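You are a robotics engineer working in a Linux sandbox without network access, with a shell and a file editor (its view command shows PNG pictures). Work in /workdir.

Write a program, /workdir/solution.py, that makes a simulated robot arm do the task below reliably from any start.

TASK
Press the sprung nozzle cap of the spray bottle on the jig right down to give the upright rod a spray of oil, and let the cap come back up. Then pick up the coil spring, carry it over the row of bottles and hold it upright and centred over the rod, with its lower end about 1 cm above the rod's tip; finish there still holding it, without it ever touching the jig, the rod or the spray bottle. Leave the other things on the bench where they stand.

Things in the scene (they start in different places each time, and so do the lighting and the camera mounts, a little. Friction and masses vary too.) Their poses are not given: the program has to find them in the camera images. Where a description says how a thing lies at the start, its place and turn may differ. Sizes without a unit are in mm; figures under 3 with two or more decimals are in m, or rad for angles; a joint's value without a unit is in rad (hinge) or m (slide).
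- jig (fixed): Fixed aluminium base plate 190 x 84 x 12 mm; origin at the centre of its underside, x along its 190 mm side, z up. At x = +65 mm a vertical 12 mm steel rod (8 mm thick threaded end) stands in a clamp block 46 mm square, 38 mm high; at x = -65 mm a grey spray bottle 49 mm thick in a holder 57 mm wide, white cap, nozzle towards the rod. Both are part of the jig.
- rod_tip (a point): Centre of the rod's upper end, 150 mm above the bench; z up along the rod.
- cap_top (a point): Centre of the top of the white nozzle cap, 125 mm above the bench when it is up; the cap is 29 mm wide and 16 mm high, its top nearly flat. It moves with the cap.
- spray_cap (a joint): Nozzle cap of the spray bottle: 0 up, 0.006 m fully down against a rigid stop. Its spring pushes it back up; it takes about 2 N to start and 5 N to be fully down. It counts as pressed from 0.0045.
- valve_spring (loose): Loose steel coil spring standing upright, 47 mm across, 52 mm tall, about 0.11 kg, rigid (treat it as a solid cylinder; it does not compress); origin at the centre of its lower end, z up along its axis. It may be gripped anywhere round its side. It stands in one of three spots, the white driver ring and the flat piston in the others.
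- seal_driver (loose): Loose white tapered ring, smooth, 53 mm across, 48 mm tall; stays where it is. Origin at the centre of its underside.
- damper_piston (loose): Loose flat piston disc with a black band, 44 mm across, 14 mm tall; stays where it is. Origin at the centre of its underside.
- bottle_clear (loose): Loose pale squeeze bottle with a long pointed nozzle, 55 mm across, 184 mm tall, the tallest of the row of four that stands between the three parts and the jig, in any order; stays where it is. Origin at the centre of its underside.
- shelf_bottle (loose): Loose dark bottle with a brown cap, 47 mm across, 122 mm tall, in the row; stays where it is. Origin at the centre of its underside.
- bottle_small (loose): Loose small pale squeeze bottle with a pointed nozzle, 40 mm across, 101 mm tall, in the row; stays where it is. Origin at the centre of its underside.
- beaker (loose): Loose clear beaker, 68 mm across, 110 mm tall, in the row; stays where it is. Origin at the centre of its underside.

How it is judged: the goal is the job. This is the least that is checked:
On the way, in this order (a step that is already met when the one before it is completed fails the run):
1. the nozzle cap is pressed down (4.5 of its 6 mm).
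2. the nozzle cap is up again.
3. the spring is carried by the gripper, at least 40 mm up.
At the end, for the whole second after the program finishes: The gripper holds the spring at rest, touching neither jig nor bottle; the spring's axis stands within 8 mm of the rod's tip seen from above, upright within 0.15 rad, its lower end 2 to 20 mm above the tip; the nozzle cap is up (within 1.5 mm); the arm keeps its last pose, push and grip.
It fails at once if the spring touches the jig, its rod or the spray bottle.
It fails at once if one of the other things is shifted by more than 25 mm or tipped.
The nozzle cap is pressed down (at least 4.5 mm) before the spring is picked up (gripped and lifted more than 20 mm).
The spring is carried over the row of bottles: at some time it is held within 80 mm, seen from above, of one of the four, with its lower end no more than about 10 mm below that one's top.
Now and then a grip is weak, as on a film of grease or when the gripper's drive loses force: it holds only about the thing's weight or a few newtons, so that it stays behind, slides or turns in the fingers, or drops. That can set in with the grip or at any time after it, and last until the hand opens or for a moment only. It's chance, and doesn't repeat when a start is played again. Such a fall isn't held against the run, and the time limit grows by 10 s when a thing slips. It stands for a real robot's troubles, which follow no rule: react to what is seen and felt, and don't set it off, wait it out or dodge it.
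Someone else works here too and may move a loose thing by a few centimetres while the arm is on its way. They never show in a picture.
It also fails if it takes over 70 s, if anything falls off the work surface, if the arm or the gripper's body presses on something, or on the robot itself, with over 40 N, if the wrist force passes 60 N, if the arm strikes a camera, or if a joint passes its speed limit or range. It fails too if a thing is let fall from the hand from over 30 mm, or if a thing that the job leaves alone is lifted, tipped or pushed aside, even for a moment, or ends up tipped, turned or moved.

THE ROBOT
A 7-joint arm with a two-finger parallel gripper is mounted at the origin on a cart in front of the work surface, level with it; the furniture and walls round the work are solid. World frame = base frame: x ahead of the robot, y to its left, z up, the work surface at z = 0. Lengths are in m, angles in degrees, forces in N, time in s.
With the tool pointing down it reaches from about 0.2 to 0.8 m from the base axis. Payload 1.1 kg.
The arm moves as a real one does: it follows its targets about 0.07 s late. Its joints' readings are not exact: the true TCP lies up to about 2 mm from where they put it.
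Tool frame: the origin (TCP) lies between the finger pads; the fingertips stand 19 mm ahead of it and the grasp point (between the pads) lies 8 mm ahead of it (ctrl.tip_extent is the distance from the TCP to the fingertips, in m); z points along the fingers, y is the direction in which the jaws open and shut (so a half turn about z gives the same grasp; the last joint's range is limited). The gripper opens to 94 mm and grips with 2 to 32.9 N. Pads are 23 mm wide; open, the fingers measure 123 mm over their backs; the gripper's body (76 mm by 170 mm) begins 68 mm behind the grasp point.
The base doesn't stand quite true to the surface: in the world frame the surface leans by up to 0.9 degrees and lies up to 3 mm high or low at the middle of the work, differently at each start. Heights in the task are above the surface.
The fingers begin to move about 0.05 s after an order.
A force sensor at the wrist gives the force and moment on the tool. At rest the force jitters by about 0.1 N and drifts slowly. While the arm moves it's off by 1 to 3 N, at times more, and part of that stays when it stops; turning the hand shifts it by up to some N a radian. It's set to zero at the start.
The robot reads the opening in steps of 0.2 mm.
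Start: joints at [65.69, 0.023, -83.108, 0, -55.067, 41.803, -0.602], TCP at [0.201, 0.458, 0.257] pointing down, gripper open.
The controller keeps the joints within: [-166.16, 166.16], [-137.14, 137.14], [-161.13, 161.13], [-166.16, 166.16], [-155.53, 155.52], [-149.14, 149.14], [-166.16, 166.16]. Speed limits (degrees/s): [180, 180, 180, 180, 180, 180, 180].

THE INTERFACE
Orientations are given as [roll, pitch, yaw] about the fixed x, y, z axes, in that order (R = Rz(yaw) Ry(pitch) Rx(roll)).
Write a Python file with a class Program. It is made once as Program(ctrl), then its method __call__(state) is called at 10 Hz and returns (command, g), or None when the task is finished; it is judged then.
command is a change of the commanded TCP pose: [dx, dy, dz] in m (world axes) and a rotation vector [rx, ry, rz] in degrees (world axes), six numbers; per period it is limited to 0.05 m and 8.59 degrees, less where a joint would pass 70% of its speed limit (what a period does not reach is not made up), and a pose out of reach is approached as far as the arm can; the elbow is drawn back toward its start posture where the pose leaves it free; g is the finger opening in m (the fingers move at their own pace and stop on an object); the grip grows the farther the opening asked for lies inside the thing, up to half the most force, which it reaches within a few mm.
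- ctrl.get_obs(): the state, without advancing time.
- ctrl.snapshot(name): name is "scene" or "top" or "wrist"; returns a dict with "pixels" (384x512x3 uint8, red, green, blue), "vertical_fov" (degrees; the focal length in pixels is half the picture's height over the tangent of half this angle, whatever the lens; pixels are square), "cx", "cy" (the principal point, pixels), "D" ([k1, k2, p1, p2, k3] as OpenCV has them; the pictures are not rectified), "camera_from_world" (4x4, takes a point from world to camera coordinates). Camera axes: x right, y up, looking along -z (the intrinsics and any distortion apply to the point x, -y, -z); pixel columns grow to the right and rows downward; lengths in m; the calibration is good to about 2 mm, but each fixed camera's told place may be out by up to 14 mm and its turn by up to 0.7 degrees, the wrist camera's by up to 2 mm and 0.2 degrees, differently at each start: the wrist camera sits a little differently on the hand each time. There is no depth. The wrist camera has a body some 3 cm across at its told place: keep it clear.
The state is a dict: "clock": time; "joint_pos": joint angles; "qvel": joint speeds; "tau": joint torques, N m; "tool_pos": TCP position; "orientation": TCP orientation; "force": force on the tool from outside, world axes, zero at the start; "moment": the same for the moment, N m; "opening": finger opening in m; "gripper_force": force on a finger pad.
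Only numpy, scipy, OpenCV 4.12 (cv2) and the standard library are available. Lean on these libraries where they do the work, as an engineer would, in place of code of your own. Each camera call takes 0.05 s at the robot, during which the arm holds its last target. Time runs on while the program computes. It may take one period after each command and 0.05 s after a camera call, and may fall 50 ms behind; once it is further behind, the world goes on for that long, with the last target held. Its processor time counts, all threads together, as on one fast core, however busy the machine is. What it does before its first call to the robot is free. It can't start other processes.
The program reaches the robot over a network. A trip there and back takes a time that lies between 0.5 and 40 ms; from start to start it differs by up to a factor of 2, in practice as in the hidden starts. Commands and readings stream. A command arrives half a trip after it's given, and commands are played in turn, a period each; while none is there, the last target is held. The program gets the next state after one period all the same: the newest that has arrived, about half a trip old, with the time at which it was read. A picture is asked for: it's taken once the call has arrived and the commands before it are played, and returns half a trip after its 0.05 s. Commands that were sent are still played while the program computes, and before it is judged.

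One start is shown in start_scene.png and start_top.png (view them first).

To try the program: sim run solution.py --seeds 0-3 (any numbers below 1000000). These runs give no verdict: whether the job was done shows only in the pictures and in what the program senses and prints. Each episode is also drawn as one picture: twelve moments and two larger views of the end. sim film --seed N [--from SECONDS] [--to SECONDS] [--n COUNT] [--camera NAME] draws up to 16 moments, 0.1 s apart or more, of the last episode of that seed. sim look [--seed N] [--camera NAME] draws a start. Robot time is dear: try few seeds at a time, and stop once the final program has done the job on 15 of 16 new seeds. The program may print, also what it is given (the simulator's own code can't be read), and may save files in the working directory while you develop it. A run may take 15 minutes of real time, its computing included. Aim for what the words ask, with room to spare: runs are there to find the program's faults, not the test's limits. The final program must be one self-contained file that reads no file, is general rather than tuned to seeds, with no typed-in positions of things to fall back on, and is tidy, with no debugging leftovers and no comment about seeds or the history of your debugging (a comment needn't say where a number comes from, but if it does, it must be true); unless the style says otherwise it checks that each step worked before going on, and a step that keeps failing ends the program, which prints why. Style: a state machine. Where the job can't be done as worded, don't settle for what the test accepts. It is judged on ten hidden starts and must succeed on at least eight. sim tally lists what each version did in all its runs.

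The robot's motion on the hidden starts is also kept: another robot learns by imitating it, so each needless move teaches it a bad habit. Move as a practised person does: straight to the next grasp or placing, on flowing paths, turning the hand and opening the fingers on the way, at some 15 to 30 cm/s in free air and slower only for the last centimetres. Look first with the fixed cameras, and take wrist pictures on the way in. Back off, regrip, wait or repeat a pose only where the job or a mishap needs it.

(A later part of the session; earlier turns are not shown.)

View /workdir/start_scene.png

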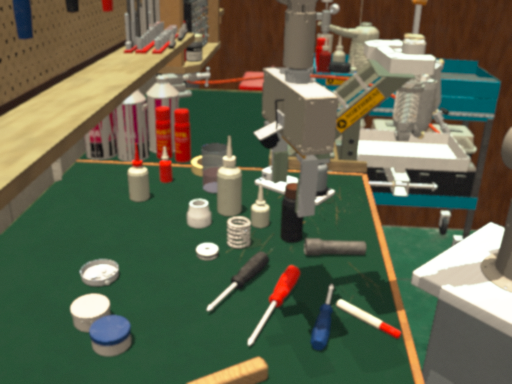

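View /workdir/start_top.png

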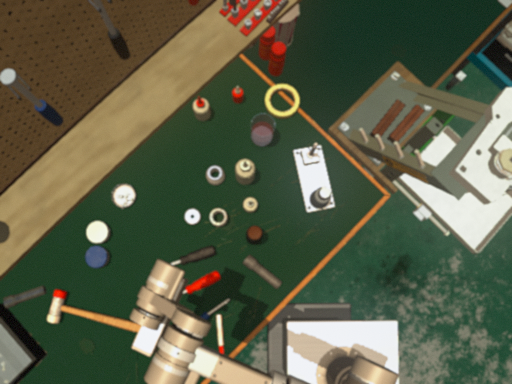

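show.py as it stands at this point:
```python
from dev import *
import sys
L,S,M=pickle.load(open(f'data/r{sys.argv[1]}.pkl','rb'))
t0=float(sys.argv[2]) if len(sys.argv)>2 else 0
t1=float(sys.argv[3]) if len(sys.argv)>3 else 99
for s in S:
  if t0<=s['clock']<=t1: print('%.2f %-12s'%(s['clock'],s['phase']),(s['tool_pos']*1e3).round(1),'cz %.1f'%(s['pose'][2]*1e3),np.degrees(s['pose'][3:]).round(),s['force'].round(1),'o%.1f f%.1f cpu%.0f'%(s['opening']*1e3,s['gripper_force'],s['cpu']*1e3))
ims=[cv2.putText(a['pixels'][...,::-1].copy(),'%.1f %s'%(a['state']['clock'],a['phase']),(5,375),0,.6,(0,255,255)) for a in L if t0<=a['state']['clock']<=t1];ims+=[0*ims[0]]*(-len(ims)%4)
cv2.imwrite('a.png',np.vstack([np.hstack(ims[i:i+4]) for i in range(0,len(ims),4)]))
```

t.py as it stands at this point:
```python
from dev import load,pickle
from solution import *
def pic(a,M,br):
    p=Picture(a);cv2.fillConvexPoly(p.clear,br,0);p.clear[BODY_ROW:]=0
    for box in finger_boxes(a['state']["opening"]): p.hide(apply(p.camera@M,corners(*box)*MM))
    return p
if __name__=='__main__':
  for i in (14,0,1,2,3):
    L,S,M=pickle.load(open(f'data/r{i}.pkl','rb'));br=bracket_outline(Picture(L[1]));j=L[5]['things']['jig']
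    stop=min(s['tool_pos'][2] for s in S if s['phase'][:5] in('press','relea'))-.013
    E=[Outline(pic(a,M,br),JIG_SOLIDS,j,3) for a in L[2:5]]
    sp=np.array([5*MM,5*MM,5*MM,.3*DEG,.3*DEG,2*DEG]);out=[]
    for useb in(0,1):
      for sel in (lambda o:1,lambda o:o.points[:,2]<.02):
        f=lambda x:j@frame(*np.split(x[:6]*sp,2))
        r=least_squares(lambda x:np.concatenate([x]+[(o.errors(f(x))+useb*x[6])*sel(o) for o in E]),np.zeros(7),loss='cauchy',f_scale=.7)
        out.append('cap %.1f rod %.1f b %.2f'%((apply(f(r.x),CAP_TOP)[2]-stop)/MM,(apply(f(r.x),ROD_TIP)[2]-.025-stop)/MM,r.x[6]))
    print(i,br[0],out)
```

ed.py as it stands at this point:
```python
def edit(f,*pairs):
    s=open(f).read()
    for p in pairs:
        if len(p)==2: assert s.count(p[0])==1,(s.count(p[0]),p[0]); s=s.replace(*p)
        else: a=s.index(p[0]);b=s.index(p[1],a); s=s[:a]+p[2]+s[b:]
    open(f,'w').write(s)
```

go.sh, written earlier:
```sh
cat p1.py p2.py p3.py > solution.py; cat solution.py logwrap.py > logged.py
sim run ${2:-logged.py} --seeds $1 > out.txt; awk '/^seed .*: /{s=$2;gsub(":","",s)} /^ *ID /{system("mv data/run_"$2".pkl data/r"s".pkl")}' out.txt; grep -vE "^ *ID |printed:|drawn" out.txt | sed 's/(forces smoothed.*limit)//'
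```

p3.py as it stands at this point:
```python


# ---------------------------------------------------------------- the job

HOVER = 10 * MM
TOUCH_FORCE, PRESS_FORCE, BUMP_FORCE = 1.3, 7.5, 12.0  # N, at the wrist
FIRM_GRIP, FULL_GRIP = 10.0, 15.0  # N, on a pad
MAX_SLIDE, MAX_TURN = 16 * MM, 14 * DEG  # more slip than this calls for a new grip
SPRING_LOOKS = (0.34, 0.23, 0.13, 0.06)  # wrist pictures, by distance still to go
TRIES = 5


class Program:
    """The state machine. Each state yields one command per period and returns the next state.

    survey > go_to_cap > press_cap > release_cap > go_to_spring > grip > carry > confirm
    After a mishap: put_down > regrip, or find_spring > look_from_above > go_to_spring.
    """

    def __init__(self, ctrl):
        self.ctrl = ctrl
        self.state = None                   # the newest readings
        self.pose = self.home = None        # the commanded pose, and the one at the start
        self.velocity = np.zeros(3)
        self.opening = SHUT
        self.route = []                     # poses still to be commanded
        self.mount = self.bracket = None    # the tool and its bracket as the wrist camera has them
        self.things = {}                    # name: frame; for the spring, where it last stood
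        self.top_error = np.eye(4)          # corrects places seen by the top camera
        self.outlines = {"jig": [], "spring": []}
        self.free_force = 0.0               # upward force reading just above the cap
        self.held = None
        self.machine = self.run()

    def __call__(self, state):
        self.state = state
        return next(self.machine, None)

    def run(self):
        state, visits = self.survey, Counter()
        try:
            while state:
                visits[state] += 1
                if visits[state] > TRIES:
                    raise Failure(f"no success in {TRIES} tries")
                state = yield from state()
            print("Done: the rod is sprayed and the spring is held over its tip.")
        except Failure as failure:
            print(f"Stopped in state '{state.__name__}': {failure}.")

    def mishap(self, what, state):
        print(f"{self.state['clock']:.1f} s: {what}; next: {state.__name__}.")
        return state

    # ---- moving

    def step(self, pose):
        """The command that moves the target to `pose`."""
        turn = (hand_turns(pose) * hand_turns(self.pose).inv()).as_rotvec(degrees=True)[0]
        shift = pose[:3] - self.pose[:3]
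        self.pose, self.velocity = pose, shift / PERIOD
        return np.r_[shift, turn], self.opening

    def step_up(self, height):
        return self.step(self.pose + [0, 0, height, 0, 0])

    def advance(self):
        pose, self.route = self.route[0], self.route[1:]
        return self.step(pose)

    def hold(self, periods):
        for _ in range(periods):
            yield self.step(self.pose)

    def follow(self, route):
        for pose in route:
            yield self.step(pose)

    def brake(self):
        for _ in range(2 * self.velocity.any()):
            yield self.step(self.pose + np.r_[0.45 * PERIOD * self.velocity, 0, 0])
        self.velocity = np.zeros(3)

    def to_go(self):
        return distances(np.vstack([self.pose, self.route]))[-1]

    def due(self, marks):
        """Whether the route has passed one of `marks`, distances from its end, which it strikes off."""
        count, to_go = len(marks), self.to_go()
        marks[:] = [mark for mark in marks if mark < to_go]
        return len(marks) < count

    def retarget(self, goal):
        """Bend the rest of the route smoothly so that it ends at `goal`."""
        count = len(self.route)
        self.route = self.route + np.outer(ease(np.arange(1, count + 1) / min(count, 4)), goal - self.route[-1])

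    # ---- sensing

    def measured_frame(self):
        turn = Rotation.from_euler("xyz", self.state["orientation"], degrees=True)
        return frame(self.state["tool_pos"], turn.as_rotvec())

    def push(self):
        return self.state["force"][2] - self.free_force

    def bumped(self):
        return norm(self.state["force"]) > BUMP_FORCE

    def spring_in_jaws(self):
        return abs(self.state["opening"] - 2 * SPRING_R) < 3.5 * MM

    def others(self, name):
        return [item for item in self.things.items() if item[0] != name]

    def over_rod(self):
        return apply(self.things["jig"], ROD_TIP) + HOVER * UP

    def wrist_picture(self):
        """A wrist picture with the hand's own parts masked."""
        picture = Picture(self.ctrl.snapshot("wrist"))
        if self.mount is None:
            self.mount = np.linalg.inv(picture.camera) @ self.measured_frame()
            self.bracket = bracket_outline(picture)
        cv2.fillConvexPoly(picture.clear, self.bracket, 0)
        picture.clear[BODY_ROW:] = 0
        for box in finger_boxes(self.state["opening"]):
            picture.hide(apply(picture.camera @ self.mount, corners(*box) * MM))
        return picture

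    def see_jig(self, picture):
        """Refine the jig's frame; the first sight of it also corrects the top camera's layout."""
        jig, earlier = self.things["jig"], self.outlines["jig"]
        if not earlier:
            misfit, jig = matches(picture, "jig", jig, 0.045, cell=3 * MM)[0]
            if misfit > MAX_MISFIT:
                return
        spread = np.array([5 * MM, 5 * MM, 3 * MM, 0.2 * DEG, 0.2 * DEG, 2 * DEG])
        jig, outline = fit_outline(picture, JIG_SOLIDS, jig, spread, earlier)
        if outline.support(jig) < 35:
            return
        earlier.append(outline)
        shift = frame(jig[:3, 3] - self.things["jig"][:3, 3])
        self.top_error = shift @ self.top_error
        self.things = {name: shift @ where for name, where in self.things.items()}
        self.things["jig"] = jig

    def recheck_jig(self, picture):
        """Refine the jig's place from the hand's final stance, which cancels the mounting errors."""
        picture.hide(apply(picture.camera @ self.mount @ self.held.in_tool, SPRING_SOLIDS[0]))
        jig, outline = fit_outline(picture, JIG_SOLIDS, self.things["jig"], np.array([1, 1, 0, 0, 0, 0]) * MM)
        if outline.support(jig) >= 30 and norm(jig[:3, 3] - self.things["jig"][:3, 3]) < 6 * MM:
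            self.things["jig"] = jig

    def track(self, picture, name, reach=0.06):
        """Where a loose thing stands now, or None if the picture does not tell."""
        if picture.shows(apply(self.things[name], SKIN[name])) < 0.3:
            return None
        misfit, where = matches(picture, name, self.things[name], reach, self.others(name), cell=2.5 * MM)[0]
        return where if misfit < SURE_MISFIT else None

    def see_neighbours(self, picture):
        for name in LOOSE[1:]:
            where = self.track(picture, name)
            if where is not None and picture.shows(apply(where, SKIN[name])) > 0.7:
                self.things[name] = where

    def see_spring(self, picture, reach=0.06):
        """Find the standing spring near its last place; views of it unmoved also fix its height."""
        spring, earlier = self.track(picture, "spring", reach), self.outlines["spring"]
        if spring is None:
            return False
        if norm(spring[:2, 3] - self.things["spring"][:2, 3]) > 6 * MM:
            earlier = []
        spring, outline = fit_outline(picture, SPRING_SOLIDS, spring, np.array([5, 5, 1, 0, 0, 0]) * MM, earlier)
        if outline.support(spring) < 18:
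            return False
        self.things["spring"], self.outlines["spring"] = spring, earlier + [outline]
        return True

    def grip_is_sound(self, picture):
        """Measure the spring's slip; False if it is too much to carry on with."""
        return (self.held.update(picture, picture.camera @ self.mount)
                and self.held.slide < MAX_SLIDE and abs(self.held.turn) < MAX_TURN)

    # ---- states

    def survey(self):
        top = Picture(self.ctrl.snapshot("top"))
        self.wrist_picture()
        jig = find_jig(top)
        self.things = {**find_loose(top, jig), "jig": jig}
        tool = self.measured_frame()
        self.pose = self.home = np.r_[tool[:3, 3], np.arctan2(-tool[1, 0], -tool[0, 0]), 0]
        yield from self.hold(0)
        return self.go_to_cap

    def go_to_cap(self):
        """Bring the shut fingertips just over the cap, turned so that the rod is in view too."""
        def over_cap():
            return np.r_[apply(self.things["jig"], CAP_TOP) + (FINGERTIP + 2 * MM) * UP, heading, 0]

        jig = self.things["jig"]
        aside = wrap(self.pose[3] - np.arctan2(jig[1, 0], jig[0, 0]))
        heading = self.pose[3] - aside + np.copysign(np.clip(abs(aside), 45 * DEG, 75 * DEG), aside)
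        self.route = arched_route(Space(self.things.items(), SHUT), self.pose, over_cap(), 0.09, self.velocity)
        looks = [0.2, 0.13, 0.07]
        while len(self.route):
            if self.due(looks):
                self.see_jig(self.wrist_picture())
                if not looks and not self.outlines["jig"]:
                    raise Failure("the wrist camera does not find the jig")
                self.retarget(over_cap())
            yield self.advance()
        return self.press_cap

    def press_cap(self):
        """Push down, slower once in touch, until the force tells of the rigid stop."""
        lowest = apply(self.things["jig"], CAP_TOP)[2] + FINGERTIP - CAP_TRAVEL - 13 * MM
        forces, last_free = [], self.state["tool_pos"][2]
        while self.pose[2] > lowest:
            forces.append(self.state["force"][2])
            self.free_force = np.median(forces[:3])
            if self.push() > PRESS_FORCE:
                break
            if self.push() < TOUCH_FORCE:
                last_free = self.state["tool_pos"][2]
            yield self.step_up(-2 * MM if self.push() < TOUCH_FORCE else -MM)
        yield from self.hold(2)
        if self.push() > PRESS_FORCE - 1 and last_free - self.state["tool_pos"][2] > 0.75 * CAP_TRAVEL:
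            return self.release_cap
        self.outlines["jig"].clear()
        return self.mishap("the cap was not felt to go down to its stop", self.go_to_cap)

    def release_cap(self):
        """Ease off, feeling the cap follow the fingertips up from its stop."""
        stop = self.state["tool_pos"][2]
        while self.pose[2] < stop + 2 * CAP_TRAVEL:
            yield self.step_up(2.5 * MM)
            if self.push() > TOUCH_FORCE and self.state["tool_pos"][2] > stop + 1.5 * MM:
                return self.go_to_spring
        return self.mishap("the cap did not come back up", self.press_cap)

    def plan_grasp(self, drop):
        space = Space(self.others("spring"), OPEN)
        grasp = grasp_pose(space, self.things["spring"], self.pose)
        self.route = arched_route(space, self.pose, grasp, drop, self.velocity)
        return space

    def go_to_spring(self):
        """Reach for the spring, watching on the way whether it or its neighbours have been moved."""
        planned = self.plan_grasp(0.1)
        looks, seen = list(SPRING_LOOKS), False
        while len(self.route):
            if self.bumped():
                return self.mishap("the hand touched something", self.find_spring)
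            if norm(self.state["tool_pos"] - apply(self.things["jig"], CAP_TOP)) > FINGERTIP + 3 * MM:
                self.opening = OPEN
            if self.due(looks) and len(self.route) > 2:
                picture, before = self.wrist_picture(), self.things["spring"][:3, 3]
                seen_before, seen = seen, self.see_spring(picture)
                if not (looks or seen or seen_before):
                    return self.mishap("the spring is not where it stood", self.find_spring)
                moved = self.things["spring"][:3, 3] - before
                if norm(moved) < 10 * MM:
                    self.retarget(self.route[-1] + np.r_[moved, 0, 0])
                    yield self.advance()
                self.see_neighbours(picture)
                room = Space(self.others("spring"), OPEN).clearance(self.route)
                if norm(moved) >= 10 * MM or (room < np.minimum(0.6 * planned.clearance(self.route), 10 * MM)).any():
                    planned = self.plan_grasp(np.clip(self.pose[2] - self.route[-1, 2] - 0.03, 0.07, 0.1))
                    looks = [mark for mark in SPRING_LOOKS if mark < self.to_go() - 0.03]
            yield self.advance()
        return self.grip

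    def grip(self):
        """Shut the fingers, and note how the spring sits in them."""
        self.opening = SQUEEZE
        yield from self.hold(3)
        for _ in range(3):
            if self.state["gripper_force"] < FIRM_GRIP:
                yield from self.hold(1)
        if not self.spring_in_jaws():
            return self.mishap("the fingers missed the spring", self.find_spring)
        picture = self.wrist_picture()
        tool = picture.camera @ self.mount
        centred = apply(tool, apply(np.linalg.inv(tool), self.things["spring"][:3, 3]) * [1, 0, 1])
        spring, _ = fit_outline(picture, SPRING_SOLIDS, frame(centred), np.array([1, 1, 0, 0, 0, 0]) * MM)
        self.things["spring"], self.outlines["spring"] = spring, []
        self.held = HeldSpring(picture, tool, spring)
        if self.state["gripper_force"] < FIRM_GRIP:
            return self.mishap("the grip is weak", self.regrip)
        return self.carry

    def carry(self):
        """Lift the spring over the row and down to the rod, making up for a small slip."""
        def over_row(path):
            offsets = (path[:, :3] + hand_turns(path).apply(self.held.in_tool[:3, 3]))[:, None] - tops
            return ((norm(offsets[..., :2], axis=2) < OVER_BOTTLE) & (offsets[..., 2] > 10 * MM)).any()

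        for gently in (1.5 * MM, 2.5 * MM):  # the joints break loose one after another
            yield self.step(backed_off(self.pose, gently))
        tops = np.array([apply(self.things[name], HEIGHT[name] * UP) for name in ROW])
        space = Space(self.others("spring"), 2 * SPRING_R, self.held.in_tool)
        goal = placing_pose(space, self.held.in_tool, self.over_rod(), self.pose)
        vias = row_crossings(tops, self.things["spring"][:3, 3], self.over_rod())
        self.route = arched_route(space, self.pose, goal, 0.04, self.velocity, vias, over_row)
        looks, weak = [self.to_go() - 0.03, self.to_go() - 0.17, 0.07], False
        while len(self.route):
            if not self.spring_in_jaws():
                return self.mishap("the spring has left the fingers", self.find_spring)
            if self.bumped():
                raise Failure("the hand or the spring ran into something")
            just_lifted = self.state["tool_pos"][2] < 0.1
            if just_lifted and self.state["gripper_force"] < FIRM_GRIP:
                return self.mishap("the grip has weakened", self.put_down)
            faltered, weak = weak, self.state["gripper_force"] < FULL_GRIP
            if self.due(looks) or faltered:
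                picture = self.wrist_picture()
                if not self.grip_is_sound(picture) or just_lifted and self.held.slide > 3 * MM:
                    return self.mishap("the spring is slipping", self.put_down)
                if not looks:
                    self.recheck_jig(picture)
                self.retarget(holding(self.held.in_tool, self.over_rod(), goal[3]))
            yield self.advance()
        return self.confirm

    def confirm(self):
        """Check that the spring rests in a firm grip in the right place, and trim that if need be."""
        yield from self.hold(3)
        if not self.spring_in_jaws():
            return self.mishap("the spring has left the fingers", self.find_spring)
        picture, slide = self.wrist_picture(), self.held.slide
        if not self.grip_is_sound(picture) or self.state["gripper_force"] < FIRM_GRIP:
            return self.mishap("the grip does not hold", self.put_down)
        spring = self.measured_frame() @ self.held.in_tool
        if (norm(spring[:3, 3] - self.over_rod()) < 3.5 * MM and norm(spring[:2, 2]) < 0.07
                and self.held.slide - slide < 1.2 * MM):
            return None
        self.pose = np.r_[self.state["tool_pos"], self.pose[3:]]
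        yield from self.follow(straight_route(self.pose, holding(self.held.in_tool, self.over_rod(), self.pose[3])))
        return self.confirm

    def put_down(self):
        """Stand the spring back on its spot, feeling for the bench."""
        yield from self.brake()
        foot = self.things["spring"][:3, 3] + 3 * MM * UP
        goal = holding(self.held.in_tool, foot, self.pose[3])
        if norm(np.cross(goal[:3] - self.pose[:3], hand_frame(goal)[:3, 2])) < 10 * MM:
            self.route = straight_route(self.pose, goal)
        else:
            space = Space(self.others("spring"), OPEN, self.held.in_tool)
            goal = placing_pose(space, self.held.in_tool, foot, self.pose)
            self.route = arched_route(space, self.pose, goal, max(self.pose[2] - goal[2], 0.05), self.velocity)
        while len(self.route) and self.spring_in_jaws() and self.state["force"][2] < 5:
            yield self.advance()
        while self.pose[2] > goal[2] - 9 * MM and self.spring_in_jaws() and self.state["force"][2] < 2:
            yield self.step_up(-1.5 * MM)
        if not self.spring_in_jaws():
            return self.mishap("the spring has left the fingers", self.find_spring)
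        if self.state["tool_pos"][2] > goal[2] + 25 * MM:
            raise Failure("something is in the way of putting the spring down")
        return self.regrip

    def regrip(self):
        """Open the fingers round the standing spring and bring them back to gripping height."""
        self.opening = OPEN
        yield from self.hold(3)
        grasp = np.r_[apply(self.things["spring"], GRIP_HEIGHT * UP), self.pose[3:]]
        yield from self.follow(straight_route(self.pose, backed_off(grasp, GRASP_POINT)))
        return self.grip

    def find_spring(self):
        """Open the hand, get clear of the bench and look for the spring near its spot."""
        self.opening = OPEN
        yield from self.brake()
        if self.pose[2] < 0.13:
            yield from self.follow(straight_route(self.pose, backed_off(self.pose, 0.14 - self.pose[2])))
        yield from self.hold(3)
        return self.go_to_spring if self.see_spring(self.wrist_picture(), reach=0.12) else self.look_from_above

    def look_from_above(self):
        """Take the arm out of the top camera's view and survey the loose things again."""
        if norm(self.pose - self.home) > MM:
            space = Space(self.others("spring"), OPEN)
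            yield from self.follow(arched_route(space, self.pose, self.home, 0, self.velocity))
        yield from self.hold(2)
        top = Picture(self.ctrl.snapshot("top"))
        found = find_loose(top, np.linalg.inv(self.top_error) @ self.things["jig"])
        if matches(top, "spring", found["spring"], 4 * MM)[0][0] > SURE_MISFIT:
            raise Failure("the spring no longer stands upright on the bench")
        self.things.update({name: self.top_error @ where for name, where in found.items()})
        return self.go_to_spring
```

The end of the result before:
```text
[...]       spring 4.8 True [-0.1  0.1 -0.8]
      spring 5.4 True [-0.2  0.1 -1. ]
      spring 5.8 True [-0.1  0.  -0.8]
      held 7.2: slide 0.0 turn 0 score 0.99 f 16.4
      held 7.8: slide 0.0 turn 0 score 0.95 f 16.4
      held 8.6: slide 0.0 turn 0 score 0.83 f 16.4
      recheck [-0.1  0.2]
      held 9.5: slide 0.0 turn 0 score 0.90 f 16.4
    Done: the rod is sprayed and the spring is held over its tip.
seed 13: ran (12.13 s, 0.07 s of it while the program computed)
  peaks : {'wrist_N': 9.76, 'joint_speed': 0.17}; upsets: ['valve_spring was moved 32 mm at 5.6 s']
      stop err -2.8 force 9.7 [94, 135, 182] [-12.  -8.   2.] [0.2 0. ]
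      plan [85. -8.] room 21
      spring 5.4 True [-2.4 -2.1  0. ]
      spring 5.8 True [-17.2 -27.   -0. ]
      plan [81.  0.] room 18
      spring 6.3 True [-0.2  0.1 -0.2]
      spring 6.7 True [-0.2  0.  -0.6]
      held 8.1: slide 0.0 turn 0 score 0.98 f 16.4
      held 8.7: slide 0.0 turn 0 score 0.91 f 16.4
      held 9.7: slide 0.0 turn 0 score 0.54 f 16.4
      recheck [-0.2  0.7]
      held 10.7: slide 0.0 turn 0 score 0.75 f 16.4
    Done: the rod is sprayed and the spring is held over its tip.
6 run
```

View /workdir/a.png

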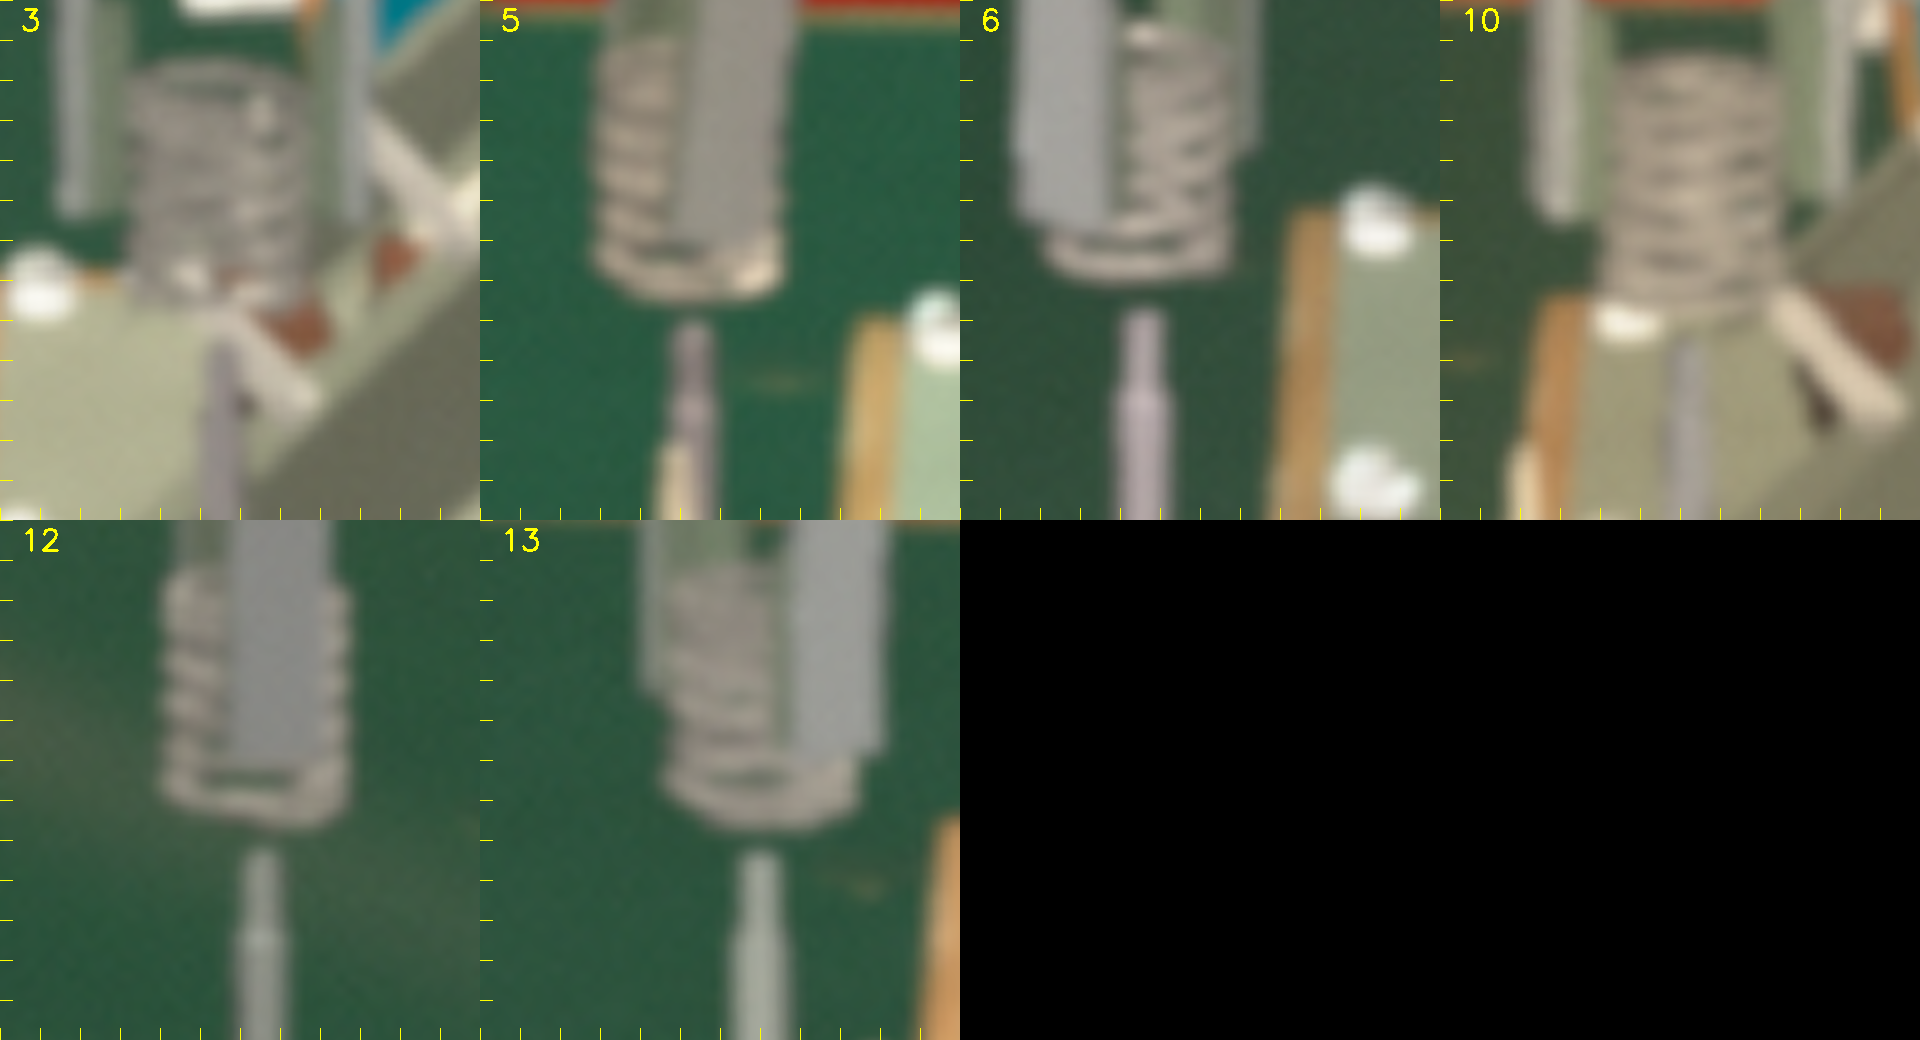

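```bash
cd /workdir; python3 show.py 6 5.7 9 | cut -c1-110; python3 show.py 10 8.3 8.9; python3 show.py 5 8.9 9.6; python3 show.py 3 4.6 11
cat > t3.py <<'E'
from t import *
import sys
for i in sys.argv[1:]:
    L,S,M=pickle.load(open(f'data/r{i}.pkl','rb'));br=bracket_outline(Picture(L[1]))
    for a in L:
        if a['phase'] not in('go_to_spring','find_spring') or a['name']!='wrist':continue
        p=pic(a,M,br);T=a['things'];m,w=matches(p,'spring',T['spring'],.06,[x for x in T.items() if x[0]!='spring'],cell=2.5*MM)[0]
        w2,o=fit_outline(p,SPRING_SOLIDS,w,np.array([5,5,1,0,0,0])*MM)
        print(i,'%.1f shows %.2f misfit %.2f'%(a['state']['clock'],p.shows(apply(T['spring'],SKIN['spring'])),m),((w-T['spring'])[:2,3]/MM).round(),o.support(w2))
E
python3 t3.py 3 5 6 10 12 13 0 1 2
```

View /workdir/a.png

```text
5.71 go_to_spring [548.7 274.3  60.8] cz 45.1 [16.  0.] [ 0.1 -0.1 -0.2] o72.1 f0.0 cpu0
5.81 go_to_spring [548.  274.   49.8] cz 41.8 [16.  0.] [-0.8 -0.6  0.2] o72.1 f0.0 cpu0
5.91 grip         [548.4 274.2  45. ] cz 41.8 [16.  0.] [ 0.3 -0.3 -0.1] o72.1 f0.0 cpu0
6.01 grip         [548.7 274.4  42.9] cz 41.8 [16.  0.] [ 0.1 -0.2 -0.4] o68.7 f0.0 cpu0
6.11 grip         [548.8 274.4  42.8] cz 41.8 [16.  0.] [ 0.  -0.2 -0.1] o51.5 f0.0 cpu0
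6.21 carry        [548.8 274.4  42.8] cz 43.3 [16.  0.] [ 0.1 -0.2  0.3] o46.9 f16.4 cpu64
6.38 carry        [548.8 274.4  42.8] cz 45.8 [16.  0.] [ 0.3 -0.2  0.1] o47.1 f4.3 cpu0
6.47 put_down     [548.8 274.4  42.8] cz 46.9 [16.  0.] [ 0.2 -0.2  0.1] o47.1 f2.7 cpu19
6.58 put_down     [548.7 274.3  42.8] cz 47.4 [16.  0.] [ 0.5 -0.1 -0.2] o47.1 f2.7 cpu0
6.67 put_down     [547.3 273.6  42.7] cz 46.5 [16. -0.] [ 0.4 -0.2 -0.1] o47.1 f2.7 cpu0
6.78 put_down     [546.7 273.3  42.6] cz 45.8 [16. -0.] [ 0.7 -0.1 -0. ] o47.1 f2.7 cpu0
6.88 put_down     [546.6 273.3  42.6] cz 44.3 [16. -0.] [ 0.6 -0.2 -0.5] o47.1 f2.7 cpu0
6.97 put_down     [547.3 273.6  43.6] cz 42.8 [16. -0.] [ 0.4 -0.5  0.1] o47.1 f2.7 cpu0
7.08 put_down     [547.6 273.8  43.9] cz 41.3 [16. -0.] [-0.  -0.5 -0. ] o47.1 f2.7 cpu0
7.17 put_down     [548.2 274.1  43.9] cz 39.8 [16. -0.] [-0.  -0.8  0.3] o47.1 f2.7 cpu0
7.28 put_down     [548.9 274.4  43.9] cz 38.3 [16. -0.] [ 0.1 -0.7  0.2] o47.1 f2.7 cpu0
7.38 put_down     [549.4 274.7  43.9] cz 36.8 [16. -0.] [-0.  -0.6  0.3] o47.1 f2.7 cpu1
7.47 regrip       [550.6 275.2  43.7] cz 36.8 [16. -0.] [ 0.6 -1.2  0.3] o47.1 f2.7 cpu0
7.58 regrip       [551.  275.4  41.9] cz 36.8 [16. -0.] [ 0.2 -1.1  0. ] o50.5 f0.0 cpu1
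7.67 regrip       [550.7 275.3  40.6] cz 36.8 [16. -0.] [ 0.6 -0.4  0.1] o66.5 f0.0 cpu0
7.78 regrip       [550.6 275.3  39.9] cz 39.8 [16. -0.] [ 0.5 -0.3  0.3] o71.3 f0.0 cpu0
7.88 regrip       [550.6 275.3  39.7] cz 41.8 [16. -0.] [ 0.3 -0.2  0.6] o71.9 f0.0 cpu0
7.97 grip         [549.2 274.6  38.4] cz 41.8 [16. -0.] [-0.2 -0.7 -0.1] o72.1 f0.0 cpu0
8.07 grip         [548.  274.3  39.1] cz 41.8 [16. -0.] [-0.1 -0.9  0. ] o68.7 f0.0 cpu0
8.18 grip         [547.7 274.3  40.4] cz 41.8 [16. -0.] [ 0.2 -0.7  0.3] o51.5 f0.0 cpu0
8.28 carry        [547.4 274.1  41.1] cz 43.3 [16. -0.] [ 0.2 -0.4 -1.3] o46.9 f16.4 cpu57
8.43 carry        [547.  273.5  42.1] cz 45.8 [16. -0.] [ 0.3  0.  -1.2] o46.9 f16.4 cpu0
8.53 carry        [546.7 272.6  43.5] cz 52.3 [16. -0.] [-0.1 -0.2 -0.9] o46.9 f16.4 cpu16
8.63 carry        [545.4 271.7  46. ] cz 66.2 [16. -0.] [ 0.  -0.5 -1.4] o46.9 f16.4 cpu0
8.73 carry        [543.2 270.6  52.4] cz 88.0 [16. -0.] [-0.3 -0.4 -1.3] o46.9 f16.4 cpu0
8.83 carry        [544.1 271.1  69.4] cz 114.5 [16. -0.] [ 0.8 -0.6 -1.9] o46.9 f16.4 cpu60
8.99 carry        [547.6 272.8  98. ] cz 141.1 [16. -0.] [ 1.2  0.3 -1.8] o46.9 f16.4 cpu0
8.39 carry        [405.2 280.3 198.6] cz 234.3 [151.   0.] [-1.6  1.4 -0.8] o46.9 f16.4 cpu42
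8.55 carry        [413.6 271.8 222.9] cz 247.6 [151.   0.] [-0.9 -0.  -2.8] o46.9 f11.2 cpu0
8.65 carry        [424.9 258.6 241.2] cz 256.0 [151.   0.] [-1.4 -0.2  1.2] o46.9 f16.5 cpu26
8.81 carry        [442.1 241.3 255.7] cz 260.8 [151.   1.] [-1.5  0.  -3.1] o46.9 f16.4 cpu0
8.94 carry        [597.8 297.5 237.1] cz 236.8 [66. -8.] [0.7 0.8 0.9] o46.9 f16.4 cpu1
9.04 carry        [607.7 272.4 238.7] cz 236.8 [66. -8.] [-0.2  0.7 -0.3] o46.9 f16.4 cpu0
9.14 carry        [617.  247.1 238.6] cz 236.6 [66. -8.] [-0.1 -0.2  0.7] o46.9 f16.4 cpu0
9.24 carry        [625.9 221.7 240.2] cz 235.7 [66. -8.] [-0.6 -0.5  0.1] o46.9 f16.4 cpu0
9.34 carry        [635.3 196.7 243. ] cz 233.6 [66. -8.] [ 1.8  1.9 -0.2] o46.9 f16.4 cpu0
9.44 carry        [644.  171.7 242. ] cz 230.3 [66. -8.] [-0.4  0.3 -0.9] o46.9 f10.8 cpu57
9.60 carry        [653.4 148.  238. ] cz 225.1 [66. -8.] [-0.5 -0.   0.5] o46.9 f10.4 cpu41
4.60 release_cap  [442.2  50.9 134. ] cz 143.6 [66.  0.] [2.2 0.5 4.3] o0.4 f2.2 cpu0
4.70 go_to_spring [442.2  50.9 136. ] cz 150.1 [66.  0.] [2.5 0.6 3.3] o0.4 f1.6 cpu19
4.80 go_to_spring [440.5  50.7 140.5] cz 161.4 [66.  0.] [-0.2  0.2 -2. ] o0.4 f0.0 cpu1
4.90 go_to_spring [439.2  50.6 149.1] cz 169.4 [67.  0.] [-0.9  0.6 -1.6] o0.4 f0.0 cpu0
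5.00 go_to_spring [441.7  51.  162.3] cz 173.5 [67.  0.] [-0.1 -1.3 -0.6] o3.8 f0.0 cpu0
5.10 go_to_spring [445.5  58.4 172.8] cz 176.1 [68.  0.] [-0.3 -2.5 -0.1] o21.0 f0.0 cpu0
5.20 go_to_spring [449.2  76.5 179.3] cz 177.5 [70.  0.] [-1.2 -1.2 -0.3] o41.0 f0.0 cpu0
5.30 go_to_spring [455.2 100.7 181.6] cz 178.0 [72.  0.] [ 0.9 -0.4 -1.4] o61.4 f0.0 cpu1
5.40 go_to_spring [461.8 126.6 182.5] cz 178.1 [74.  0.] [0.3 0.5 0.5] o70.7 f0.0 cpu0
5.50 go_to_spring [468.4 152.4 182.9] cz 178.1 [76.  0.] [-0.3 -0.7 -1. ] o71.9 f0.0 cpu0
5.60 go_to_spring [475.  178.1 183. ] cz 178.1 [79.  0.] [ 0.1  0.  -0.3] o72.1 f0.0 cpu0
5.70 go_to_spring [481.6 203.7 183.1] cz 178.1 [81.  0.] [-1.   1.5  1.1] o72.1 f0.0 cpu11
5.87 go_to_spring [487.7 231.  182. ] cz 178.1 [84.  0.] [-1.1 -0.6 -0.6] o72.1 f0.0 cpu37
5.97 go_to_spring [494.7 255.1 182.7] cz 178.1 [87.  0.] [0.  0.9 0.2] o72.1 f0.0 cpu0
6.07 go_to_spring [501.5 281.3 182.5] cz 177.4 [89.  0.] [ 0.1 -1.5  0.1] o72.1 f0.0 cpu0
6.17 go_to_spring [508.  307.1 182.1] cz 175.4 [92.  0.] [-0.5 -1.6  0. ] o72.1 f0.0 cpu92
6.33 go_to_spring [513.9 334.2 180.2] cz 169.7 [98.  0.] [-1.9 -1.6 -0.6] o72.1 f0.0 cpu0
6.42 go_to_spring [520.1 358.7 178.8] cz 160.4 [106.   0.] [ 1.1 -0.3 -1.2] o72.1 f0.0 cpu0
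6.53 go_to_spring [523.1 383.4 171.8] cz 147.8 [113.   0.] [-1.8  0.1 -1.1] o72.1 f0.0 cpu0
6.62 go_to_spring [522.1 402.9 160.9] cz 135.7 [119.   0.] [0.7 2.1 0.9] o72.1 f0.0 cpu33
6.78 go_to_spring [517.4 417.8 147. ] cz 121.5 [123.   0.] [ 0.8 -0.5 -0.7] o72.1 f0.0 cpu17
6.88 go_to_spring [517.7 427.5 137.2] cz 104.4 [127.   0.] [-0.6  0.3 -1.4] o72.1 f0.0 cpu0
6.98 go_to_spring [521.  433.5 122.3] cz 89.1 [129.   0.] [-0.3  0.1 -0.5] o72.1 f0.0 cpu1
7.08 go_to_spring [529.8 441.9 105.4] cz 73.3 [129.   0.] [ 1.   0.  -0.4] o72.1 f0.0 cpu14
7.25 go_to_spring [536.1 448.4  86.9] cz 57.6 [129.   0.] [-0.3 -0.4 -0.1] o72.1 f0.0 cpu17
7.35 go_to_spring [540.4 452.9  76.9] cz 46.5 [129.   0.] [-0.3  0.4  0.6] o72.1 f0.0 cpu0
7.45 go_to_spring [539.5 452.9  60.6] cz 40.8 [129.   0.] [-0.6  0.3 -0.4] o72.1 f0.0 cpu0
7.55 go_to_spring [537.4 451.7  47.2] cz 37.4 [129.   0.] [ 0.1 -0.6 -1.7] o72.1 f0.0 cpu0
7.65 grip         [537.  451.6  41. ] cz 37.4 [129.   0.] [-0.5 -0.4 -0.5] o72.1 f0.0 cpu0
7.75 grip         [537.1 451.7  38.8] cz 37.4 [129.   0.] [-0.4 -0.1 -0.6] o68.7 f0.0 cpu0
7.85 grip         [537.1 451.8  38.7] cz 37.4 [129.   0.] [-0.3 -0.2 -0.5] o51.5 f0.0 cpu0
7.95 carry        [537.3 452.   38.7] cz 38.9 [129.   0.] [-0.4 -0.2 -1. ] o46.9 f16.4 cpu48
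8.12 carry        [537.3 452.   38.7] cz 41.4 [129.   0.] [-0.2 -0.3 -0.9] o46.9 f16.4 cpu0
8.22 carry        [537.3 452.   38.7] cz 47.9 [129.   0.] [-0.2 -0.2 -0.9] o46.9 f16.4 cpu11
8.32 carry        [536.3 451.2  38.7] cz 62.1 [129.   0.] [0.6 0.2 1.8] o46.9 f16.4 cpu0
8.42 carry        [532.5 448.   42.4] cz 84.0 [129.  -0.] [-1.  -1.4 -3.4] o46.9 f16.4 cpu0
8.52 carry        [533.  448.4  60.2] cz 106.0 [129.   0.] [ 1.7 -0.5 -1.9] o46.9 f16.4 cpu30
8.68 carry        [534.5 449.6  92.9] cz 126.8 [129.   0.] [ 0.6  0.5 -1.6] o46.9 f16.4 cpu0
8.78 carry        [527.5 443.1 115.5] cz 153.1 [129.   1.] [-1.   0.6 -1.8] o46.9 f16.4 cpu0
8.88 carry        [521.4 436.4 139.5] cz 178.5 [129.   1.] [-0.9 -0.8 -0.5] o46.9 f16.4 cpu0
8.97 carry        [516.  431.7 161.6] cz 199.5 [129.   1.] [ 2.  -1.5 -2.2] o46.9 f16.4 cpu0
9.07 carry        [515.4 430.9 185.3] cz 216.6 [129.   1.] [ 0.8  1.1 -1.4] o46.9 f16.4 cpu0
9.18 carry        [514.4 428.5 205.3] cz 228.6 [129.   1.] [ 0.3  0.6 -0.3] o46.9 f16.4 cpu40
9.33 carry        [517.9 413.2 223.9] cz 235.3 [129.   0.] [-1.3  0.3 -1.8] o46.9 f16.4 cpu0
9.43 carry        [522.7 389.8 234.7] cz 238.4 [129.   0.] [-2.   0.2 -0.7] o46.9 f16.4 cpu1
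9.53 carry        [527.8 362.1 242.1] cz 239.4 [129.  -0.] [-0.6 -0.7  0.1] o46.9 f16.4 cpu0
9.63 carry        [531.7 335.4 244.9] cz 239.5 [129.  -0.] [-1.2  0.3 -0.7] o46.9 f16.4 cpu0
9.73 carry        [535.6 308.6 245.4] cz 239.5 [129.  -0.] [ 0.  -1.1 -1.1] o46.9 f16.4 cpu0
9.83 carry        [539.4 281.9 245.2] cz 239.5 [129.  -0.] [-0.6 -0.7 -1.5] o46.9 f16.4 cpu0
9.93 carry        [543.3 255.4 245.1] cz 239.5 [129.  -0.] [-1.3 -1.  -0.6] o46.9 f16.4 cpu0
10.03 carry        [547.2 228.9 245.1] cz 239.5 [129.  -0.] [-1.   1.4 -2.6] o46.9 f16.4 cpu0
10.13 carry        [551.1 202.4 245.1] cz 239.2 [129.  -0.] [-1.   0.4 -1.5] o46.9 f16.4 cpu0
10.23 carry        [555.  175.8 245.1] cz 238.3 [129.  -0.] [ 0.  -1.9 -1.6] o46.9 f16.4 cpu0
10.33 carry        [558.9 149.3 244.7] cz 236.3 [129.  -0.] [-1.4 -1.6 -1.2] o46.9 f16.4 cpu0
10.43 carry        [562.8 123.1 243.6] cz 233.0 [129.  -0.] [-2.4 -1.  -2.5] o46.9 f16.4 cpu1
10.53 carry        [566.3  98.6 241.2] cz 227.7 [129.  -0.] [-0.3 -0.3 -1. ] o46.9 f16.4 cpu48
10.69 carry        [568.6  77.6 236.4] cz 218.9 [129.  -0.] [-0.4  0.8 -1.4] o46.9 f16.4 cpu0
10.79 carry        [569.1  65.2 230.3] cz 208.4 [129.  -0.] [-1.3 -0.1 -2. ] o46.9 f16.4 cpu0
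10.89 carry        [570.5  57.7 221.8] cz 202.8 [129.  -0.] [-0.4 -0.9 -2.1] o46.9 f16.4 cpu0
10.99 carry        [570.2  57.8 211.1] cz 199.5 [129.  -0.] [ 0.2 -0.4 -2. ] o46.9 f16.4 cpu1
3 5.7 shows 0.00 misfit 9.00 [-60. -60.] 1
3 6.2 shows 1.00 misfit 0.18 [-15.  23.] 50
3 6.6 shows 1.00 misfit 0.13 [0. 0.] 64
3 7.1 shows 0.66 misfit 0.28 [0. 0.] 55
5 5.3 shows 0.39 misfit 0.45 [-7. -3.] 25
5 5.8 shows 1.00 misfit 0.15 [-5.  5.] 46
5 6.2 shows 0.89 misfit 0.18 [0. 0.] 50
5 6.5 shows 0.70 misfit 0.22 [0. 0.] 51
6 4.3 shows 0.96 misfit 0.12 [-2.  0.] 71
6 4.9 shows 1.00 misfit 0.13 [0. 0.] 66
6 5.3 shows 0.84 misfit 0.14 [0. 0.] 58
10 4.8 shows 1.00 misfit 0.08 [-3.  0.] 66
10 5.5 shows 1.00 misfit 0.15 [0. 0.] 48
10 6.0 shows 1.00 misfit 0.09 [3. 0.] 56
10 6.4 shows 0.77 misfit 0.15 [0. 0.] 57
12 4.6 shows 1.00 misfit 0.11 [-2.  3.] 73
12 4.8 shows 1.00 misfit 0.09 [0. 0.] 70
12 5.4 shows 1.00 misfit 0.13 [0. 0.] 58
12 5.8 shows 0.75 misfit 0.17 [0. 0.] 47
13 5.4 shows 0.46 misfit 0.17 [-2. -3.] 30
13 5.8 shows 1.00 misfit 0.12 [-17. -28.] 47
13 6.3 shows 0.91 misfit 0.18 [0. 0.] 49
13 6.7 shows 0.77 misfit 0.20 [0. 0.] 60
0 4.9 shows 0.46 misfit 0.19 [-5. -3.] 30
0 5.4 shows 1.00 misfit 0.11 [0. 0.] 48
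0 5.8 shows 1.00 misfit 0.12 [0. 0.] 56
0 6.2 shows 0.79 misfit 0.18 [0. 0.] 61
1 4.3 shows 0.00 misfit 1.06 [-47. -60.] 0
1 4.8 shows 0.50 misfit 0.33 [ 0. -3.] 36
1 5.3 shows 1.00 misfit 0.14 [0. 3.] 63
1 5.7 shows 0.71 misfit 0.14 [0. 0.] 54
2 8.1 shows 0.00 misfit 9.00 [-60. -60.] 0
2 8.6 shows 0.82 misfit 0.20 [0. 3.] 54
2 9.1 shows 1.00 misfit 0.12 [17. -8.] 67
2 9.8 shows 0.80 misfit 0.17 [0. 0.] 63
```

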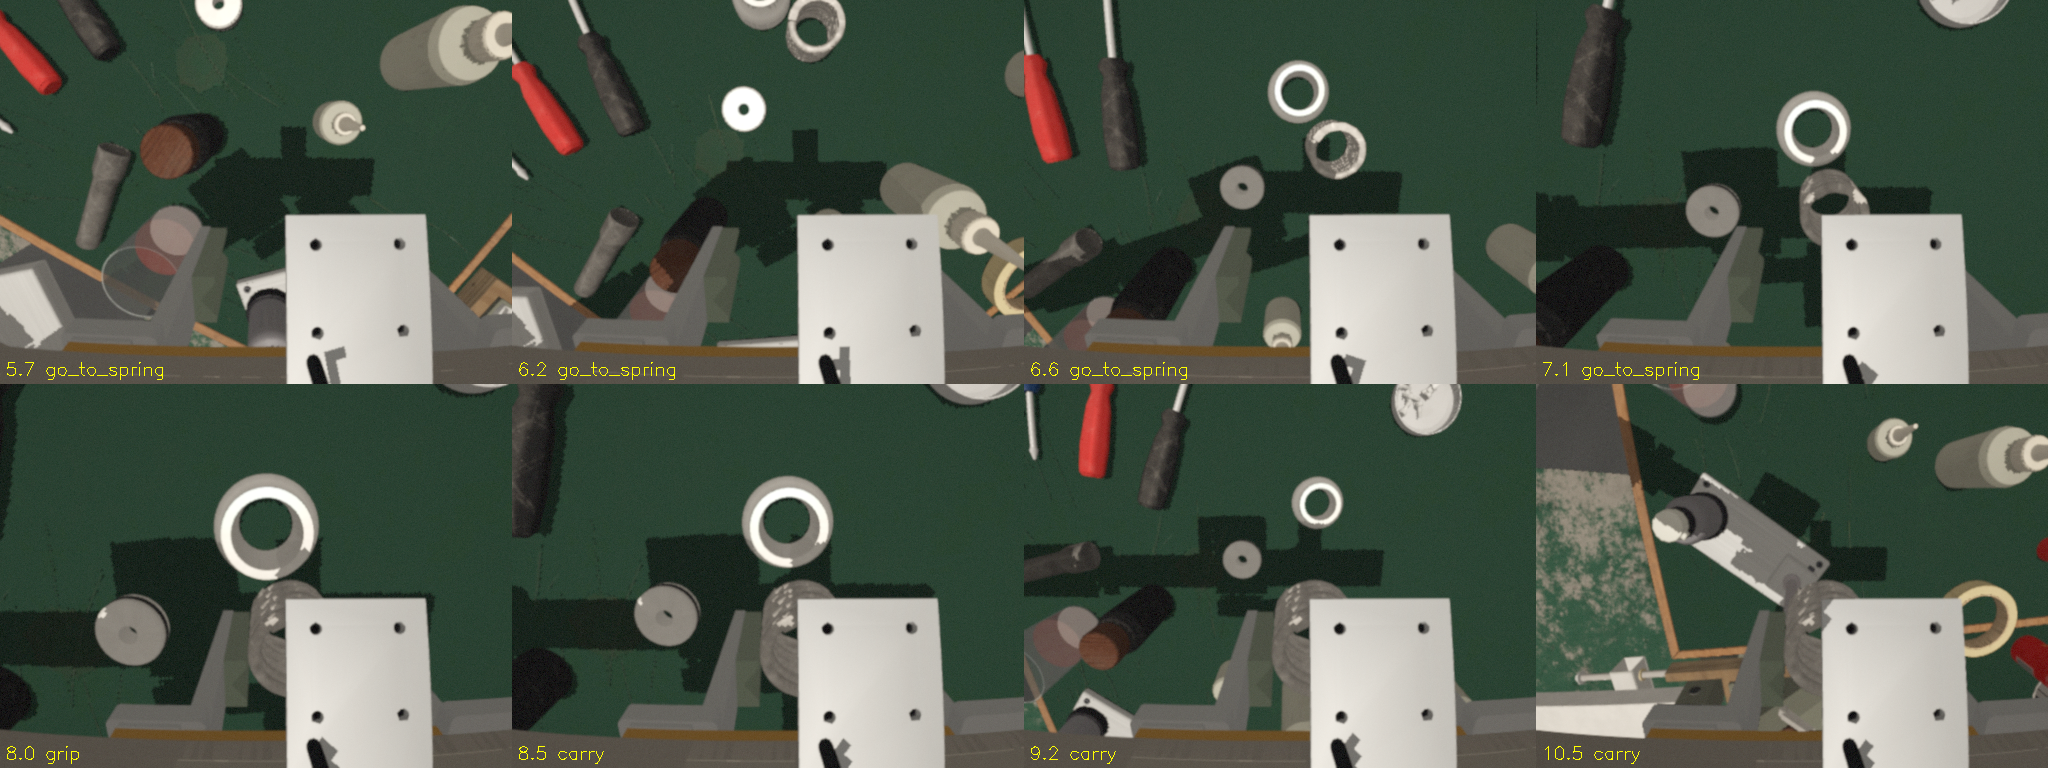

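```bash
cd /workdir; python3 - <<'E'
from ed import edit
edit('p3.py',("HOVER = 10 * MM\n","HOVER = 8.5 * MM  # aim above the rod's tip; the spring comes to rest 2 to 3 mm higher than aimed\n"),
("    def track(self","    def grip_is_sound",'''    def track(self, picture, name, reach=0.06):
        """Where a loose thing seems to stand now, as (misfit, frame)."""
        if picture.shows(apply(self.things[name], SKIN[name])) < 0.3:
            return np.inf, self.things[name]
        return matches(picture, name, self.things[name], reach, self.others(name), cell=2.5 * MM)[0]

    def see_neighbours(self, picture):
        for name in LOOSE[1:]:
            misfit, where = self.track(picture, name)
            if misfit < SURE_MISFIT and picture.shows(apply(where, SKIN[name])) > 0.7:
                self.things[name] = where

    def see_spring(self, picture, reach=0.06):
        """Find the standing spring near its last place; views of it unmoved also fix its height."""
        misfit, spring = self.track(picture, "spring", reach)
        if misfit > MAX_MISFIT:
            return False
        unmoved = norm(spring[:2, 3] - self.things["spring"][:2, 3]) < 6 * MM
        earlier = self.outlines["spring"] if unmoved else []
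        spring, outline = fit_outline(picture, SPRING_SOLIDS, spring, np.array([5, 5, 1, 0, 0, 0]) * MM, earlier)
        if outline.support(spring) < (18 if misfit < SURE_MISFIT else 35):
            return False
        self.things["spring"], self.outlines["spring"] = spring, earlier + [outline]
        return True

'''),
("        for gently in","        tops = np",""),
("        goal = placing_pose(space, self.held.in_tool, self.over_rod(), self.pose)\n",'''        if space.clearance(self.pose[None])[0] < 12 * MM:  # a brisk start makes the hand sway
            yield from self.follow(backed_off(self.pose, 3 * MM) for _ in range(4))
        goal = placing_pose(space, self.held.in_tool, self.over_rod(), self.pose)
'''),
("        looks, weak =","        return self.confirm\n",'''        looks = [self.to_go() - 0.035, self.to_go() - 0.17, 0.07]
        while len(self.route):
            if not self.spring_in_jaws():
                return self.mishap("the spring has left the fingers", self.find_spring)
            if self.bumped():
                raise Failure("the hand or the spring ran into something")
            just_lifted = self.lift() < 0.06
            if just_lifted and self.state["gripper_force"] < FIRM_GRIP:
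                return self.mishap("the grip has weakened", self.put_down)
            if self.state["gripper_force"] < FULL_GRIP and max(looks, default=0) < self.to_go() - 0.08:
                looks.append(self.to_go() - 0.06)
            if self.due(looks):
                picture = self.wrist_picture()
                if not self.grip_is_sound(picture):
                    return self.mishap("the spring is slipping", self.put_down)
                if not looks:
                    self.recheck_jig(picture)
                self.retarget(holding(self.held.in_tool, self.over_rod(), goal[3]))
            yield self.advance()
'''),
(''' or self.state["gripper_force"] < FIRM_GRIP:
            return self.mishap("the grip does not hold"''',''':
            return self.mishap("the spring is slipping"'''),
("rests in a firm grip in the right place","is at rest in the fingers and in its place"),
("    def others(self",'''    def lift(self):
        """How far the held spring is above the spot where it stood."""
        return (self.measured_frame() @ self.held.in_tool)[2, 3] - self.things["spring"][2, 3]

    def others(self'''),
("        yield from self.brake()\n        foot =","        goal = holding(",'''        if self.lift() < 2 * MM:
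            return self.regrip
        yield from self.brake()
        foot = self.things["spring"][:3, 3] - MM * UP
'''),
("        while self.pose[2] > goal[2] - 9","        if not self.spring_in_jaws","        yield from self.hold(1)\n"),
('self.state["tool_pos"][2] > goal[2] + 25 * MM','self.lift() > 25 * MM'),
("        yield from self.hold(3)\n        grasp = np.r_","        grasp = np.r_"),
("backed_off(grasp, GRASP_POINT)))\n","backed_off(grasp, GRASP_POINT)))\n        yield from self.hold(2)\n"),
)
E
cat > brief.sh <<'E'
grep -vE "^ *(spring [0-9.]+ (False|True \[ *-?[0-4]\.[0-9]? +-?[0-4]\.)|held .*slide -?0\.[05] turn -?[01] score 0\.[5-9].* f 16|recheck \[ *-?0\.[0-9]? +-?0\.)"
E
bash go.sh 20-29 | bash brief.sh
```

```text
seed 20: ran (11.78 s, 0.12 s of it while the program computed)
  peaks : {'wrist_N': 10.7, 'joint_speed': 0.21}; upsets: ['valve_spring was moved 26 mm at 5.3 s']
      stop err -4.9 force 11.0 [105, 151, 190] [ 5. 17.  6.] [0.1 0.3]
      plan [66.  0.] room 22
      spring 5.6 True [-21.4  10.8  -0.2]
      plan [66.  0.] room 28
    Done: the rod is sprayed and the spring is held over its tip.
seed 21: ran (12.52 s, 0.16 s of it while the program computed)
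  peaks : {'wrist_N': 10.28, 'joint_speed': 0.19}
      stop err -1.8 force 10.0 [86, 109, 147] [-11. -10.   5.] [-0.  -0.1]
      plan [58. -8.] room 28
      moved dark bottle [-7.  0.]
    Done: the rod is sprayed and the spring is held over its tip.
seed 22: ran (10.95 s, 0.19 s of it while the program computed)
  peaks : {'wrist_N': 10.01, 'joint_speed': 0.27}
      stop err -1.5 force 10.0 [109, 151, 196] [5. 4. 0.] [0.2 0.3]
      plan [116.   0.] room 26
      recheck [-0.4  1. ]
    Done: the rod is sprayed and the spring is held over its tip.
seed 23: ran (13.22 s, 0.27 s of it while the program computed)
  peaks : {'wrist_N': 10.56, 'joint_speed': 0.21}; upsets: ['valve_spring was moved 27 mm at 6.0 s']
      stop err -6.1 force 10.7 [90, 108, 156] [ 3.  9. 10.] [0.  0.1]
      plan [79.  0.] room 23
      spring 6.8 True [16.  17.7 -0.6]
      plan [78. -8.] room 25
    Done: the rod is sprayed and the spring is held over its tip.
seed 24: ran (10.99 s, 0.12 s of it while the program computed)
  peaks : {'wrist_N': 9.89, 'joint_speed': 0.54}; upsets: ['valve_spring was moved 35 mm at 1.2 s']
      stop err -2.0 force 9.2 [97, 151, 191] [ 13. -16.   1.] [-0.1 -0.3]
      plan [46.  0.] room 24
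      spring 4.2 True [-34.8 -12.8  -0.4]
      plan [26.  8.] room 12
    Done: the rod is sprayed and the spring is held over its tip.
seed 25: ran (11.83 s, 0.27 s of it while the program computed)
  peaks : {'wrist_N': 10.3, 'joint_speed': 0.18}
      stop err -1.9 force 10.2 [96, 145, 195] [11.  3.  2.] [0.3 0.3]
      plan [66.  0.] room 40
    Done: the rod is sprayed and the spring is held over its tip.
seed 26: ran (12.55 s, 0.18 s of it while the program computed)
  peaks : {'wrist_N': 10.24, 'joint_speed': 0.22}
      stop err -8.8 force 9.6 [98, 152, 176] [20. -9.  7.] [0.  0.2]
      plan [66.  0.] room 40
      moved piston [-5.  5.]
      moved tall bottle [-5.  5.]
      moved small bottle [-5.  5.]
      moved driver [-7.  2.]
    Done: the rod is sprayed and the spring is held over its tip.
seed 27: ran (11.89 s, 0.15 s of it while the program computed)
  peaks : {'wrist_N': 9.68, 'joint_speed': 0.18}; upsets: ['valve_spring was moved 32 mm at 0.8 s']
      stop err -1.8 force 9.8 [102, 137, 184] [-7.  6.  3.] [-0.2 -0.2]
      plan [66.  0.] room 40
      spring 5.1 True [-25.3  17.8  -0.1]
      plan [66.  0.] room 40
    Done: the rod is sprayed and the spring is held over its tip.
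seed 28: ran (8.07 s, 0.16 s of it while the program computed)
  peaks : {'wrist_N': 9.8, 'joint_speed': 0.17}
      stop err -1.3 force 9.7 [90, 147, 178] [  1. -16.   4.] [-0.1 -0.1]
      plan [57.  0.] room 24
    Stopped in state 'carry': there is no room to bring the spring in.
seed 29: ran (11.32 s, 0.28 s of it while the program computed)
  peaks : {'wrist_N': 10.04, 'joint_speed': 0.2}
      stop err -6.8 force 9.9 [88, 127, 168] [ 7. -4. 10.] [0.1 0.2]
      plan [86.  0.] room 15
    Done: the rod is sprayed and the spring is held over its tip.
10 run
```

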